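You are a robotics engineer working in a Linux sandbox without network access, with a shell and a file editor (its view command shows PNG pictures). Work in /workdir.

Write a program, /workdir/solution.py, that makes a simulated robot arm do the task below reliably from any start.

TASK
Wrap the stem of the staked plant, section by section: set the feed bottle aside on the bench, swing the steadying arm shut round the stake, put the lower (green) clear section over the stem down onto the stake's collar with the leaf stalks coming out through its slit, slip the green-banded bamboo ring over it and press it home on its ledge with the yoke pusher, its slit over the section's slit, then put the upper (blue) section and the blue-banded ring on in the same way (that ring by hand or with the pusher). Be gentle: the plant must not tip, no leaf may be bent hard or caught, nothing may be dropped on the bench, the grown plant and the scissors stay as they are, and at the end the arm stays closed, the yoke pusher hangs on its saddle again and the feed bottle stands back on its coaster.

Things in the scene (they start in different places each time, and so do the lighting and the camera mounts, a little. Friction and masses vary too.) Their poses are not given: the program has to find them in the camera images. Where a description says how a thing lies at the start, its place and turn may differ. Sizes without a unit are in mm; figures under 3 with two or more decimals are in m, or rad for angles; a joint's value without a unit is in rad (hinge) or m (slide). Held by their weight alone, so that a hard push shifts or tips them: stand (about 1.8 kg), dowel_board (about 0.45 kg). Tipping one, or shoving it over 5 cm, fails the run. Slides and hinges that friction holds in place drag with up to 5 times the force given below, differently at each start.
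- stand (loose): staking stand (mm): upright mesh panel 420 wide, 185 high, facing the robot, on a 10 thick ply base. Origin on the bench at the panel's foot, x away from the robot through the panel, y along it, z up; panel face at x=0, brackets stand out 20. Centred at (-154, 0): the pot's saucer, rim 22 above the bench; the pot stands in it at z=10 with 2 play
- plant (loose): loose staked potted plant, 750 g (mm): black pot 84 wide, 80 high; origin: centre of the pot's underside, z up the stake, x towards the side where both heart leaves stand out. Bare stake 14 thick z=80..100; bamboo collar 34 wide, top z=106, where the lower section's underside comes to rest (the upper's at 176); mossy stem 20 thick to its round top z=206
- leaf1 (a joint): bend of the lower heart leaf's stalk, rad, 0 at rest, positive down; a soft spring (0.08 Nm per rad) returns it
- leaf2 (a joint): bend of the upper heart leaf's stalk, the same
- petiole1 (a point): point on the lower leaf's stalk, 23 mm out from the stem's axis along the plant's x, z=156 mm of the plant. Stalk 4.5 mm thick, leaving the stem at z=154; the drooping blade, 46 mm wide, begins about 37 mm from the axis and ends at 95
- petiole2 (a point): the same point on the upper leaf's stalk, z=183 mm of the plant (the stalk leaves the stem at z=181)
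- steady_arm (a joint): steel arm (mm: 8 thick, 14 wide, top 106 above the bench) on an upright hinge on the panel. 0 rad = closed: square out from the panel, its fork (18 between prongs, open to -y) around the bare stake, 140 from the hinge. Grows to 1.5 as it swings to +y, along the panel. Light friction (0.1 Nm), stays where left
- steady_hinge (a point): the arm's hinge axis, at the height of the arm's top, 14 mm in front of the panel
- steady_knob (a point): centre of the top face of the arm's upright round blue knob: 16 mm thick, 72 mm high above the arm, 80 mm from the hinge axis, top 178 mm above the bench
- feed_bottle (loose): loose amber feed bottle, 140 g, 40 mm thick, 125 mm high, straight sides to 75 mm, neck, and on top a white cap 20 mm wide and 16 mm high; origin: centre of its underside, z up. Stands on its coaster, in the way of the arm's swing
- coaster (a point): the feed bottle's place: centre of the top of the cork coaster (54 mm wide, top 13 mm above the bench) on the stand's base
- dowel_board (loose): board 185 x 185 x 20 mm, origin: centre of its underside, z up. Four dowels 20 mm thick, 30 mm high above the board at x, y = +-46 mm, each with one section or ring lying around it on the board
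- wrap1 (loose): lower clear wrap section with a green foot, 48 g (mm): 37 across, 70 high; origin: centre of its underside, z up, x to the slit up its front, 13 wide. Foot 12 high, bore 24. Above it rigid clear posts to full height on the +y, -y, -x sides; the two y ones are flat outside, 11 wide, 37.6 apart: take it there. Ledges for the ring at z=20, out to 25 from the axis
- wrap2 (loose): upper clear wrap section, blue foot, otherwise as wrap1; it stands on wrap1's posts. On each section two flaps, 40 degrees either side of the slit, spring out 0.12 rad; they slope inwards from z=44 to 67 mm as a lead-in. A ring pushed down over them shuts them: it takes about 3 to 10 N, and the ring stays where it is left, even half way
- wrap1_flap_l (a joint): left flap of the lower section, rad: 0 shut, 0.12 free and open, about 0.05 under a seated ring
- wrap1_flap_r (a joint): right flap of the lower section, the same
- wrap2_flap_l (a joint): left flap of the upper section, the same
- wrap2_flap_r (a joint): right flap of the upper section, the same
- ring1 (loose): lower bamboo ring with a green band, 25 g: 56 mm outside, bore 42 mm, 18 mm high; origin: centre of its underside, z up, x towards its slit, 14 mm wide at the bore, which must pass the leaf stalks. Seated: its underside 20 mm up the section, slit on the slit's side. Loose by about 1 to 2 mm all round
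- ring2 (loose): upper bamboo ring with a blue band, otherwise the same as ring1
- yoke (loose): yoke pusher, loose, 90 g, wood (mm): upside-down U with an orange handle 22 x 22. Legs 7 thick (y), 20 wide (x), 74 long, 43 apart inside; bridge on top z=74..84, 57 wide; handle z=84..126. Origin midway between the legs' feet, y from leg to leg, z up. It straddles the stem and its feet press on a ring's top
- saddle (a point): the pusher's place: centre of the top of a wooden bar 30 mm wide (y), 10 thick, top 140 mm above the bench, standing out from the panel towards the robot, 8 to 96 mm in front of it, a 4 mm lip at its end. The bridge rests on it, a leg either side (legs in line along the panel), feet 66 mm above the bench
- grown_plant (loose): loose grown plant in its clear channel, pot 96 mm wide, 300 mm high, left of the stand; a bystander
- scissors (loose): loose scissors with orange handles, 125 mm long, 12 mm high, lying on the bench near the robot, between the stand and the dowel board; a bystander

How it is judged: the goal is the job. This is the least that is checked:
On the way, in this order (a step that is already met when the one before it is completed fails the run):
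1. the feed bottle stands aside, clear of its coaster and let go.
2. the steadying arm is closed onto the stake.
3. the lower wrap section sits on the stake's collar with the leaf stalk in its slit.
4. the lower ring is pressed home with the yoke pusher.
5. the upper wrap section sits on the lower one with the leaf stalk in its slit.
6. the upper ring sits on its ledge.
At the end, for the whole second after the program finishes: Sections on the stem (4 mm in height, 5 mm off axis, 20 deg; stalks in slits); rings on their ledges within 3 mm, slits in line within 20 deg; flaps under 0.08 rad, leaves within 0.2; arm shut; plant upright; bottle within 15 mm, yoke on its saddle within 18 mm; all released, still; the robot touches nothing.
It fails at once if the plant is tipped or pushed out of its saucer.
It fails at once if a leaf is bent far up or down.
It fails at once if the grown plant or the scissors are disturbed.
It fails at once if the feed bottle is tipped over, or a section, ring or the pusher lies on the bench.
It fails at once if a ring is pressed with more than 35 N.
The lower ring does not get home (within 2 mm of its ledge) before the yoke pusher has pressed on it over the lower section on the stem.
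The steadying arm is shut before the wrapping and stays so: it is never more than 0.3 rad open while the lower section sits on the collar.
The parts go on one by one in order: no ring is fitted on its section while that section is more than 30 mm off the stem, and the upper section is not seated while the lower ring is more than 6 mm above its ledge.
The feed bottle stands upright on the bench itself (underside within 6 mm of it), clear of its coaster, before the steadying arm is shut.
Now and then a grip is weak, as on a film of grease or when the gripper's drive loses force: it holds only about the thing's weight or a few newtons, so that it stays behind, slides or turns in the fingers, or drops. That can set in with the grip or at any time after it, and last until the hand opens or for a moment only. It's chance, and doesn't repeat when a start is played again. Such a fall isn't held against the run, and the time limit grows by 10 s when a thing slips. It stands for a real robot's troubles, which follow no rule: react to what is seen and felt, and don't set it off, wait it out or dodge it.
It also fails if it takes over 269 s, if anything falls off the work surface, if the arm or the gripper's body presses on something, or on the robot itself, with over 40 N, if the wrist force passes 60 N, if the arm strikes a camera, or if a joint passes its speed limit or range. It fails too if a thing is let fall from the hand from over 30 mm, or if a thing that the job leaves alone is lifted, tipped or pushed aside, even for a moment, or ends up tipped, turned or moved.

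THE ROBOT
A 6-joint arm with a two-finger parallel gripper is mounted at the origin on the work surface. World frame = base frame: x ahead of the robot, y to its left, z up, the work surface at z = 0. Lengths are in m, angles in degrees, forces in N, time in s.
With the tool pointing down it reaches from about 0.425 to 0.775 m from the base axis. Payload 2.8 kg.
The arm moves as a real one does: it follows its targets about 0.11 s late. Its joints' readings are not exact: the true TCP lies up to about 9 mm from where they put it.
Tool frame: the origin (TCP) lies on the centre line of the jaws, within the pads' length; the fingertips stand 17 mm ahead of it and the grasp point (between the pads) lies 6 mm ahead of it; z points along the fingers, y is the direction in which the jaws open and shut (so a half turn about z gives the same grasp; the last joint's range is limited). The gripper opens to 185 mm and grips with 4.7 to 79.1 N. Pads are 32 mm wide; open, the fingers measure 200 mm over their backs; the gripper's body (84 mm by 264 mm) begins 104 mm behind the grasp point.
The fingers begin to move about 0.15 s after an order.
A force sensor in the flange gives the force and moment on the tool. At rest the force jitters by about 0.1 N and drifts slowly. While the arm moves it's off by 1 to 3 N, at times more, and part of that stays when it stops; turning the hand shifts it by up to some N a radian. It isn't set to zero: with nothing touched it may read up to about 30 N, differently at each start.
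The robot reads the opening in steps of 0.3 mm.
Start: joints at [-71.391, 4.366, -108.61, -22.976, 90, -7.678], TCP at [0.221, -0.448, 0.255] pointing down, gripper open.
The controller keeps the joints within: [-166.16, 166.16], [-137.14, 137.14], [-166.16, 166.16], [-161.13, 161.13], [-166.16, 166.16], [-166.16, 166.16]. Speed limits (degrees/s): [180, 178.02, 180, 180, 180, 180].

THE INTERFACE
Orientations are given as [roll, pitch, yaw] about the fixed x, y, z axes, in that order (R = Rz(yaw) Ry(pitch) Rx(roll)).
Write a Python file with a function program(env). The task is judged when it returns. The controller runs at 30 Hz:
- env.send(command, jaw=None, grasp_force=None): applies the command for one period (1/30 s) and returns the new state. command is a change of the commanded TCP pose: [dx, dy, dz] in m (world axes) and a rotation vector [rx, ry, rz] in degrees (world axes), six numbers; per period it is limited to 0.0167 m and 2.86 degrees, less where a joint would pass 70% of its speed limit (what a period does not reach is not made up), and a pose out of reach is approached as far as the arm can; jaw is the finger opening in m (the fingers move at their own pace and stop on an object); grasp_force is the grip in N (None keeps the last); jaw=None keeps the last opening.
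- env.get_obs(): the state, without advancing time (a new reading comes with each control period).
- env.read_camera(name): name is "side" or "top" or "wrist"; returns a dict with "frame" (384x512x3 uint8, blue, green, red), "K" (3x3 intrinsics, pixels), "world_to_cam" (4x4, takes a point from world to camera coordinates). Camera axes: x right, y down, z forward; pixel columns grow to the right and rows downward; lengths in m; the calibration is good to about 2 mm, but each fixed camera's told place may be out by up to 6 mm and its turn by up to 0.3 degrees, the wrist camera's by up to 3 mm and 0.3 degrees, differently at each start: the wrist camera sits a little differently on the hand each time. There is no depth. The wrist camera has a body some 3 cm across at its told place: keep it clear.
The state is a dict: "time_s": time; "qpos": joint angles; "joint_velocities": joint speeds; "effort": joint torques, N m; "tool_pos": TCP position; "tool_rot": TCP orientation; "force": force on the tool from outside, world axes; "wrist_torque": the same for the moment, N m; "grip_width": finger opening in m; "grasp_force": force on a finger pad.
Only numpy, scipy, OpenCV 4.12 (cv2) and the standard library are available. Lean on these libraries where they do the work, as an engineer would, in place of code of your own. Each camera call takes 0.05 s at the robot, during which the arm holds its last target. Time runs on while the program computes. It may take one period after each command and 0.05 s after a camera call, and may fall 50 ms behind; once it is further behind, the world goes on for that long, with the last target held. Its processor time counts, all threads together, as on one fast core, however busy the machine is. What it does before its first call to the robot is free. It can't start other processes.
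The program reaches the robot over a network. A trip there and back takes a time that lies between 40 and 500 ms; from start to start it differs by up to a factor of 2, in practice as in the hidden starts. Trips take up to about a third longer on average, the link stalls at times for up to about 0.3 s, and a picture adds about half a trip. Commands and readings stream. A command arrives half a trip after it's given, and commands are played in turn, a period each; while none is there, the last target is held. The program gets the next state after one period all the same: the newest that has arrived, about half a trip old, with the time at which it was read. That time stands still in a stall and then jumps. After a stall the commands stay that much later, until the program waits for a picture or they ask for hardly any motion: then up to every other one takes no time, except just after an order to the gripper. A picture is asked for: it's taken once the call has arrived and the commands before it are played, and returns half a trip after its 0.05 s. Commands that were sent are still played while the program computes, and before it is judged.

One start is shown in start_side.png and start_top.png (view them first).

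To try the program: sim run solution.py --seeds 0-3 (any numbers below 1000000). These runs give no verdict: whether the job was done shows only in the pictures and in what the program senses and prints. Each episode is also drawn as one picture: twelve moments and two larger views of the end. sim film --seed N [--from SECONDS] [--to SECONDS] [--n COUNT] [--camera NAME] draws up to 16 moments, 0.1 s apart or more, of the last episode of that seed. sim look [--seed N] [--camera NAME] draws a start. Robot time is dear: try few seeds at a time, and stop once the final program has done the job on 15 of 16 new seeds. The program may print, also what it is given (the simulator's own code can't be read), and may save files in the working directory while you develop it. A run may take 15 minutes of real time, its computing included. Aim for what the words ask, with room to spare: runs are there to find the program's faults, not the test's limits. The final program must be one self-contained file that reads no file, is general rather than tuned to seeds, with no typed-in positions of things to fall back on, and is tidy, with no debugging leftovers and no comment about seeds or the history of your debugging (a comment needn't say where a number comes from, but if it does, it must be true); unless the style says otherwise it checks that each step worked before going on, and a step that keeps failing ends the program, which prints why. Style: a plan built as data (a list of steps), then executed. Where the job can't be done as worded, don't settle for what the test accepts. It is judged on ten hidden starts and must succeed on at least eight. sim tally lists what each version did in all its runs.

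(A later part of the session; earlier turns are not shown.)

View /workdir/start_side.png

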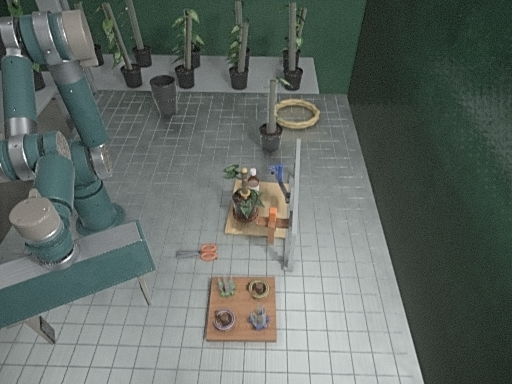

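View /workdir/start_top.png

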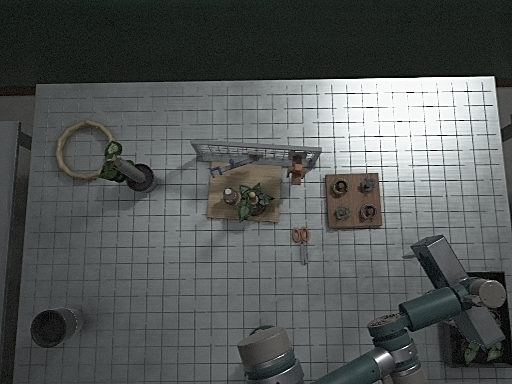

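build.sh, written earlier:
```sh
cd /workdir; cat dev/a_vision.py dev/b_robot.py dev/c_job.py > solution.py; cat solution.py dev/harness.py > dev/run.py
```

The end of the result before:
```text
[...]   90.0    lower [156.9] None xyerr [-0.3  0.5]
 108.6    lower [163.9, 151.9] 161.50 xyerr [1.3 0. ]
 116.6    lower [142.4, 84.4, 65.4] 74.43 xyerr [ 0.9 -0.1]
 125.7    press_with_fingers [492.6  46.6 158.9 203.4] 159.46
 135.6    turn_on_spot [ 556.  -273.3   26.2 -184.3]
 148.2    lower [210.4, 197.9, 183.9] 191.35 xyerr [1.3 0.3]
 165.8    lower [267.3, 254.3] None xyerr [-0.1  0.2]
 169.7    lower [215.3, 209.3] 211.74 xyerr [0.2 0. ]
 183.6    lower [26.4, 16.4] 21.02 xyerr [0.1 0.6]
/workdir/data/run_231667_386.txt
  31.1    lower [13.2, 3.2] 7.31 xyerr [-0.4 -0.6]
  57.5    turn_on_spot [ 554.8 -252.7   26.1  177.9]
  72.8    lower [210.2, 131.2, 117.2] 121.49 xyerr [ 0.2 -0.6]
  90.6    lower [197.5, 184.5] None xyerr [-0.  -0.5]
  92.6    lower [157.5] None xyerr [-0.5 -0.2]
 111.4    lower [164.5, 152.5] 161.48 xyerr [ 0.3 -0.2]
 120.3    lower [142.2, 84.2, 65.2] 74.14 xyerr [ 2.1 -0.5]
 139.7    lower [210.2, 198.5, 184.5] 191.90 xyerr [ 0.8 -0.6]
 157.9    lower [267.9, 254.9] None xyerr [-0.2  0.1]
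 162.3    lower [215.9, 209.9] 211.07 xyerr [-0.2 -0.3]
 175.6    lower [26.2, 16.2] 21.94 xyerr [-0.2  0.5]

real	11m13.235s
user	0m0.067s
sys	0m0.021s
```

```bash
cd /workdir && sh dev/build.sh; wc -l solution.py dev/*.py; cat dev/a_vision.py
```

```bash
cd /workdir && cat dev/b_robot.py; cat dev/harness.py; sim tally
```

```bash
cd /workdir && head -c 29000 dev/c_job.py
```

```bash
cd /workdir && tail -c +29001 dev/c_job.py
```

```text
  1209 solution.py
   349 dev/a_vision.py
   162 dev/b_robot.py
   698 dev/c_job.py
     6 dev/ed.py
    59 dev/harness.py
    33 dev/lib0.py
    20 dev/ov.py
    12 dev/p0.py
    50 dev/p1.py
    18 dev/reg.py
    31 dev/reg2.py
  1268 dev/run.py
     9 dev/show.py
    10 dev/t1.py
    21 dev/t10.py
    43 dev/t2.py
    21 dev/t3.py
    20 dev/t4.py
    30 dev/t5.py
    28 dev/t6.py
    16 dev/t7.py
    17 dev/t8.py
    28 dev/t9.py
  4158 total
"""Wrap the stem of a staked plant with two clear sections and two bamboo rings.

PLAN, at the end of the file, lists the steps; program() runs them in turn.  Every step checks
its own result and is tried again if it did not work.  Lengths are in mm, angles in degrees and
forces in N.  A pose is (x, y, z, yaw) in the frame that the arm's joint readings give.
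"""
from collections import namedtuple
from functools import cached_property

import cv2
import numpy as np
from scipy.optimize import least_squares
from scipy.spatial.transform import Rotation

cv2.setNumThreads(1)


class StepFailed(Exception):
    """A step did not have the result it was meant to have."""


class Dropped(StepFailed):
    """The hand has lost what it held."""


def require(condition, complaint):
    if not condition:
        raise StepFailed(complaint)


# ------------------------------------------------------------------------------------ geometry

def wrap(angle, period=360.0):
    return (angle + period / 2) % period - period / 2


def unit(angle):
    """Level unit vector(s) at the given heading(s)."""
    a = np.radians(angle)
    return np.stack([np.cos(a), np.sin(a), np.zeros_like(a)], axis=-1)


def heading(vector):
    return np.degrees(np.arctan2(vector[1], vector[0]))


def turned(points, yaw):
    c, s, _ = unit(yaw)
    return np.asarray(points, float) @ np.array([[c, s, 0], [-s, c, 0], [0, 0, 1]])


def placed(points, pose):
    """Points given in a thing's own frame, in the frame in which it has this pose."""
    return turned(points, pose[3]) + pose[:3]


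def apart(a, b):
    """Level distance between two points or poses."""
    return float(np.hypot(a[0] - b[0], a[1] - b[1]))


def box(xs, ys, zs):
    return np.array([(x, y, z) for x in xs for y in ys for z in zs], float)


def cylinder(radius, zs, x=0.0):
    return np.vstack([radius * unit(np.arange(0.0, 360, 20)) + (x, 0, z) for z in zs])


def rim(*sides):
    """Points along straight sides ((x0, y0), (x1, y1)) that run anticlockwise round a top face,
    and the direction of the side at each."""
    points = np.vstack([np.linspace((*a, 0), (*b, 0), 26)[1:-1] for a, b in sides])
    along = np.repeat([unit(heading(np.subtract(b, a))) for a, b in sides], 24, axis=0)
    return points, along


# The things' shapes in their own frames, as lists of convex solids.
BOARD_TOP, BASE_TOP = 20, 10
BOARD = [box((-92.5, 92.5), (-92.5, 92.5), (0, BOARD_TOP))]
BOARD_CORNERS = [(92.5, 92.5), (-92.5, 92.5), (-92.5, -92.5), (92.5, -92.5)]
BOARD_RIM = rim(*zip(BOARD_CORNERS, np.roll(BOARD_CORNERS, -1, axis=0)))
DOWELS = box((-46, 46), (-46, 46), (BOARD_TOP,))
BASE = [box((-212, -10), (-90, 160), (0, BASE_TOP))]
BASE_RIM = rim(((-20, 160), (-212, 160)), ((-212, 160), (-212, -90)), ((-212, -90), (-20, -90)))
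PANEL = box((-8, 14), (-210, 210), (0, 185))
HINGE = np.array([-14.0, 0, 0])
STEADY_ARM = [cylinder(8, (106, 178), x=-80), box((-155, -149), (-18, 15), (98, 106)),
              box((-131, -125), (-18, 15), (98, 106)), box((-155, -125), (9, 15), (98, 106))]
STEM_BALL = np.array([-154.0, 0, 206])       # centre of the stem's round top, on the stand
LEDGES = [turned(box((18.5, 25), (-4.5, 4.5), (17, 20)), a) for a in (52, 127, 180, -127, -52)]
BAND = [np.vstack([r * unit(np.array([a, a + 16.0])) + (0, 0, 18) for r in (22.5, 26.5)])
        for a in np.arange(20, 340, 16)]
CAP = [cylinder(10, (109, 125))]
SHOULDER = [cylinder(20, (62, 75))]
COASTER = cylinder(27, (0,))
HANDLE = [box((-11, 11), (-11, 11), (84, 126))]
YOKE = HANDLE + [box((-10, 10), (-28.5, 28.5), (74, 84)), box((-10, 10), (21.5, 28.5), (0, 74)),
                 box((-10, 10), (-28.5, -21.5), (0, 74))]
SADDLE = [box((-100, -8), (-15, 15), (130, 140))]
PLANT = [cylinder(28, (0, 216)), box((0, 95), (-23, 23), (150, 200))]
GROWN_POT = [cylinder(45, (0, 85))]


# -------------------------------------------------------------------------------------- vision

# What a thing is known by: solids of one colour, solids that hide part of them, and level round
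# edges given as (radius, height).
Mark = namedtuple("Mark", "solids colour hidden_by circles", defaults=[(), ()])
Match = namedtuple("Match", "pose score")


def ramp(value, low, high):
    return np.clip((value - low) / (high - low), 0, 1)


def ridges(channel):
    """How far thin lines stand out from what lies to both sides of them."""
    return cv2.morphologyEx(channel, cv2.MORPH_TOPHAT, cv2.getStructuringElement(cv2.MORPH_ELLIPSE, (13, 13)))


def sample(image, pixels):
    return cv2.remap(image, pixels.astype(np.float32), None, cv2.INTER_LINEAR,
                     borderMode=cv2.BORDER_REPLICATE)


def vertex(values, i):
    """Where, near index i, a parabola through the three values there has its peak."""
    if not 0 < i < len(values) - 1:
        return float(i)
    a, b, c = values[i - 1:i + 2]
    return i + 0.5 * (a - c) / min(a - 2 * b + c, -1e-9)


class View:
    """One picture with its camera's pose.  Colours are judged by the logarithms of red/green and
    green/blue, which shadows leave alone."""

    def __init__(self, shot, camera):
        self.image = shot["frame"].astype(np.float32)
        self.K = np.array(shot["K"])
        self.camera = camera

    @cached_property
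    def chroma(self):
        log = np.log(cv2.GaussianBlur(self.image, (0, 0), 0.7) + 4)
        rg, gb = log[..., 2] - log[..., 1], log[..., 1] - log[..., 0]
        grey = (abs(rg) + abs(gb) < 0.16)[::4, ::4]
        return [c - np.median(c[::4, ::4][grey]) for c in (rg, gb)]

    @cached_property
    def shades(self):
        light = np.log(cv2.GaussianBlur(self.image[..., 2], (0, 0), 0.7) + 40)
        return np.dstack([light, 2 * self.chroma[0], 2 * self.chroma[1]]).astype(np.float32)

    def contrast(self, pixels, normals):
        """How much brightness and colour change across these pixels."""
        return np.linalg.norm(sample(self.shades, pixels + normals) - sample(self.shades, pixels - normals), axis=2)

    def mask(self, colour):
        """How much each pixel has the named colour: a thing stands out by about 1."""
        rg, gb = self.chroma
        light = self.shades[..., 0]
        return {
            "wood": lambda: ramp(rg + gb, 0.06, 0.22),
            "red": lambda: 3 * ramp(rg, 0.0, 0.6),
            "cork": lambda: 2 * ramp(rg, 0.10, 0.32),
            "amber": lambda: 1.3 * ramp(rg, 0.02, 0.07) * ramp(rg - gb, -0.08, 0.06),
            "black": lambda: ramp(np.median(light) - cv2.medianBlur(light.copy(), 5), 0.25, 0.6),
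            "leaf": lambda: ramp(gb - rg, 0.05, 0.18) * ramp(-rg, -0.04, 0.02),
            "green": lambda: ramp(gb - rg, 0.12, 0.45) * ramp(-rg, -0.15, 0),
            "blue": lambda: ramp(-gb, 0.03, 0.30),
            "green band": lambda: (ramp(ridges(-rg - 0.3 * light), 0.04, 0.2) * ramp(-rg, -0.11, 0)
                                   * ramp(gb - rg, 0.05, 0.15)),
            "blue band": lambda: ramp(ridges(-gb), 0.04, 0.22) * ramp(-gb, -0.06, 0.06),
        }[colour]().astype(np.float32)

    def project(self, points):
        q = (np.asarray(points) - self.camera[:3, 3]) @ self.camera[:3, :3] @ self.K.T
        return q[..., :2] / q[..., 2:]

    def on_level(self, pixel, z):
        """The point at height z that is seen at this pixel."""
        ray = self.camera[:3, :3] @ np.linalg.solve(self.K, [*pixel, 1])
        return self.camera[:3, 3] + ray * (z - self.camera[2, 3]) / ray[2]

    def pixels_per_mm(self, point):
        return self.K[0, 0] / ((point - self.camera[:3, 3]) @ self.camera[:3, 2])

    def find(self, mark, guess, reach, turns=(0.0,)):
        """The pose, at the guess's height, within reach of it and turned from it by one of the
        given angles, at which the mark best covers its colour.  A perfect fit scores about 1."""
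        mask = self.mask(mark.colour)
        rough = self._search(mark, mask, np.array(guess, float), reach, turns)
        match = self._search(mark, mask, rough.pose, 0.0, np.arange(-6.0, 7, 2) if len(turns) > 1 else turns)
        if mark.circles:
            snapped = self._snap(mark.circles, match.pose)
            return Match(snapped.pose, np.sqrt(max(match.score, 0) * snapped.score))
        return match

    def _snap(self, circles, pose):
        """Shift a pose to where the round edges show best."""
        steps = np.arange(-8, 8.1, 0.5)
        shifts = box(steps, steps, (0,))
        outward = unit(np.arange(0.0, 360, 9))
        clarity = 0
        for radius, z in circles:
            points = pose[:3] + radius * outward + (0, 0, z)
            normals = self.project(points + outward) - self.project(points)
            normals /= np.linalg.norm(normals, axis=1, keepdims=True)
            contrast = self.contrast(self.project(points + shifts[:, None]), normals)
            clarity += np.sqrt(ramp(contrast, 0.03, 0.4)).mean(axis=1) / len(circles)
        return Match(pose + np.r_[shifts[clarity.argmax()], 0], clarity.max())

    def _search(self, mark, mask, guess, reach, turns):
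        matches = [self._slide(mark, mask, guess + (0, 0, 0, t), reach) for t in turns]
        scores = [m.score for m in matches]
        best = int(np.argmax(scores))
        yaw = guess[3] + np.interp(vertex(scores, best), np.arange(len(turns)), turns)
        return Match(np.r_[matches[best].pose[:3], yaw], scores[best])

    def _slide(self, mark, mask, pose, reach):
        """Draw the mark at this pose and slide the drawing's outline over the mask."""
        outlines = [self.project(placed(s, pose)) for s in (*mark.solids, *mark.hidden_by)]
        corner = np.floor(np.vstack(outlines).min(axis=0)).astype(int) - 8
        size = np.ceil(np.vstack(outlines).max(axis=0)).astype(int) + 9 - corner
        if size.max() > 2 * max(mask.shape):
            return Match(pose, 0.0)
        fine = np.zeros(4 * size[::-1], np.uint8)
        for i, outline in enumerate(outlines):
            hull = cv2.convexHull(np.int32(((outline - corner) * 4 + 1.5) * 16))
            cv2.fillConvexPoly(fine, hull, 255 * (i < len(mark.solids)), shift=4)
        drawing = cv2.resize(fine, tuple(size), interpolation=cv2.INTER_AREA) / np.float32(255)
        drawing = cv2.GaussianBlur(drawing, (0, 0), 0.8)
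        template = drawing - cv2.GaussianBlur(drawing, (0, 0), 2.5)
        centre = placed(np.vstack(mark.solids).mean(axis=0), pose)
        margin = int(reach * self.pixels_per_mm(centre)) + 3
        extent = size + 2 * margin
        window = cv2.getRectSubPix(mask, tuple(extent), tuple(corner + (size - 1) / 2))
        fit = cv2.matchTemplate(window, template, cv2.TM_CCORR) / (template * drawing).sum()
        _, score, _, (u, v) = cv2.minMaxLoc(fit)
        shift = np.array([vertex(fit[v], u), vertex(fit[:, u], v)]) - margin
        moved = self.on_level(self.project(centre) + shift, centre[2]) - centre
        return Match(pose + np.r_[moved, 0], score)

    def sunk(self, point, pixel):
        """How far a point must have gone straight down to be seen at this pixel."""
        level, lowered = self.project([point, point - (0, 0, 10)])
        return 10 * (pixel - level) @ (lowered - level) / np.sum((lowered - level) ** 2)

    def trace_rim(self, outline, guess):
        """Find the edge of a wooden top face: its pose, the edge's pixels and their normals,
        which are zero where the edge is not seen."""
        points, along = outline
        warmth = cv2.GaussianBlur(self.image[..., 2] - self.image[..., 0], (0, 0), 0.8)
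        pose = np.array(guess, float)
        for span in (16, 5, 2):
            pixels = self.project(placed(points, pose))
            normals = (self.project(placed(points + along, pose)) - pixels)[:, ::-1] * (-1, 1)
            normals /= np.linalg.norm(normals, axis=1, keepdims=True)
            steps = np.arange(-span, span + 0.1, 0.25)
            across = pixels[:, None] + normals[:, None] * steps[:, None]
            fall = sample(warmth, across - normals[:, None]) - sample(warmth, across + normals[:, None])
            edge = pixels + normals * steps[fall.argmax(axis=1), None]
            normals *= fall.max(axis=1, keepdims=True) > 3
            fit = least_squares(
                lambda p: ((self.project(placed(points, p)) - edge) * normals).sum(axis=1),
                pose, loss="cauchy", f_scale=span / 5, max_nfev=12)
            pose = fit.x
        normals[abs(fit.fun) > 1] = 0
        require(normals.any(axis=1).mean() > 0.35 and np.abs(pose - guess).max() < 40, "a wooden edge is unclear")
        return pose, edge, normals

    def find_ball(self, guess, reach):
        """The pixel at the centre of the stem's round, tan top."""
        scale = self.pixels_per_mm(guess)
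        sight = (guess - self.camera[:3, 3]) / np.linalg.norm(guess - self.camera[:3, 3])
        across = np.linalg.svd(sight[None])[2][1:]
        start = self.project(guess)
        outline = self.project(guess + 9.7 * unit(np.arange(0.0, 360, 9))[:, :2] @ across) - start
        normals = outline / np.linalg.norm(outline, axis=1, keepdims=True)
        rg, gb = self.chroma
        tan = np.exp(-((rg - 0.17) / 0.11) ** 2 - ((gb - 0.32) / 0.17) ** 2).astype(np.float32)
        steps = np.arange(-reach * scale, reach * scale)
        centres = (start + box(steps, steps, (0,))[:, :2])[:, None]
        score = (np.sqrt(np.minimum(self.contrast(centres + outline, normals), 0.4)).mean(axis=1)
                 * sample(tan, centres + 0.8 * outline).mean(axis=1))
        require(score.max() > 0.15, "the stem's top is not to be seen")
        ball = np.r_[centres[score.argmax(), 0], 1.0]
        for span in (2.5, 1.5):
            steps = np.arange(-span, span + 0.1, 0.2)
            pixels = ball[:2] + ball[2] * outline
            sharpest = self.contrast(pixels + normals * steps[:, None, None], normals).argmax(axis=0)
            edge = pixels + normals * steps[sharpest, None]
            ball = least_squares(
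                lambda b: np.r_[((b[:2] + b[2] * outline - edge) * normals).sum(axis=1), 20 * (b[2] - 1)],
                ball, loss="soft_l1", f_scale=0.4).x
        return ball[:2]

    def leaf_heading(self, ball):
        """The side to which the heart leaves stand out, seen from over the stem."""
        angles = np.arange(0.0, 360, 0.5)
        radii = np.arange(54.0, 78, 2)
        fan = ball - (0, 0, 18) + unit(angles)[:, None] * radii[:, None]
        cover = sample(self.mask("leaf"), self.project(fan)).mean(axis=1)
        nearness = ramp(-abs(wrap(angles[::4, None] - angles)), -20, 0)
        side = angles[::4][np.argmax(nearness @ cover)]
        for _ in range(3):
            off = wrap(angles - side)
            weight = cover * (abs(off) < 27)
            require(weight.sum() > 18, "the heart leaves are not to be seen")
            side += np.average(off, weights=weight)
        return side


def told_pose(shot):
    """Camera to world, as the camera's calibration has it."""
    pose = np.linalg.inv(shot["world_to_cam"])
    pose[:3, 3] *= 1000
    return pose


def transform(rotation, position):
    matrix = np.eye(4)
    matrix[:3, :3], matrix[:3, 3] = rotation.as_matrix(), position
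    return matrix


class HandEye:
    """What the told pose of the wrist camera leaves out: how the camera sits on the hand (errors
    0-2 a shift, 3-5 a turn), and how the hand leans (6, 7) although the joints read plumb."""

    SPREAD = np.array([3, 3, 3, 0.4, 0.4, 0.6, 0.7, 0.7])

    def __init__(self, shot, state):
        tool = transform(Rotation.from_euler("xyz", state["tool_rot"], degrees=True),
                         1000 * np.asarray(state["tool_pos"]))
        self.mount = np.linalg.inv(tool) @ told_pose(shot)
        self.errors = np.zeros(8)

    def lean(self, position):
        return Rotation.from_rotvec(turned((*self.errors[6:], 0), heading(position)), degrees=True)

    def camera(self, shot):
        tool = told_pose(shot) @ np.linalg.inv(self.mount)
        tool[:3, :3] = self.lean(tool[:3, 3]).as_matrix() @ tool[:3, :3]
        mount = self.mount @ transform(Rotation.from_rotvec(self.errors[3:6], degrees=True), 0)
        mount[:3, 3] += self.errors[:3]
        return tool @ mount
```

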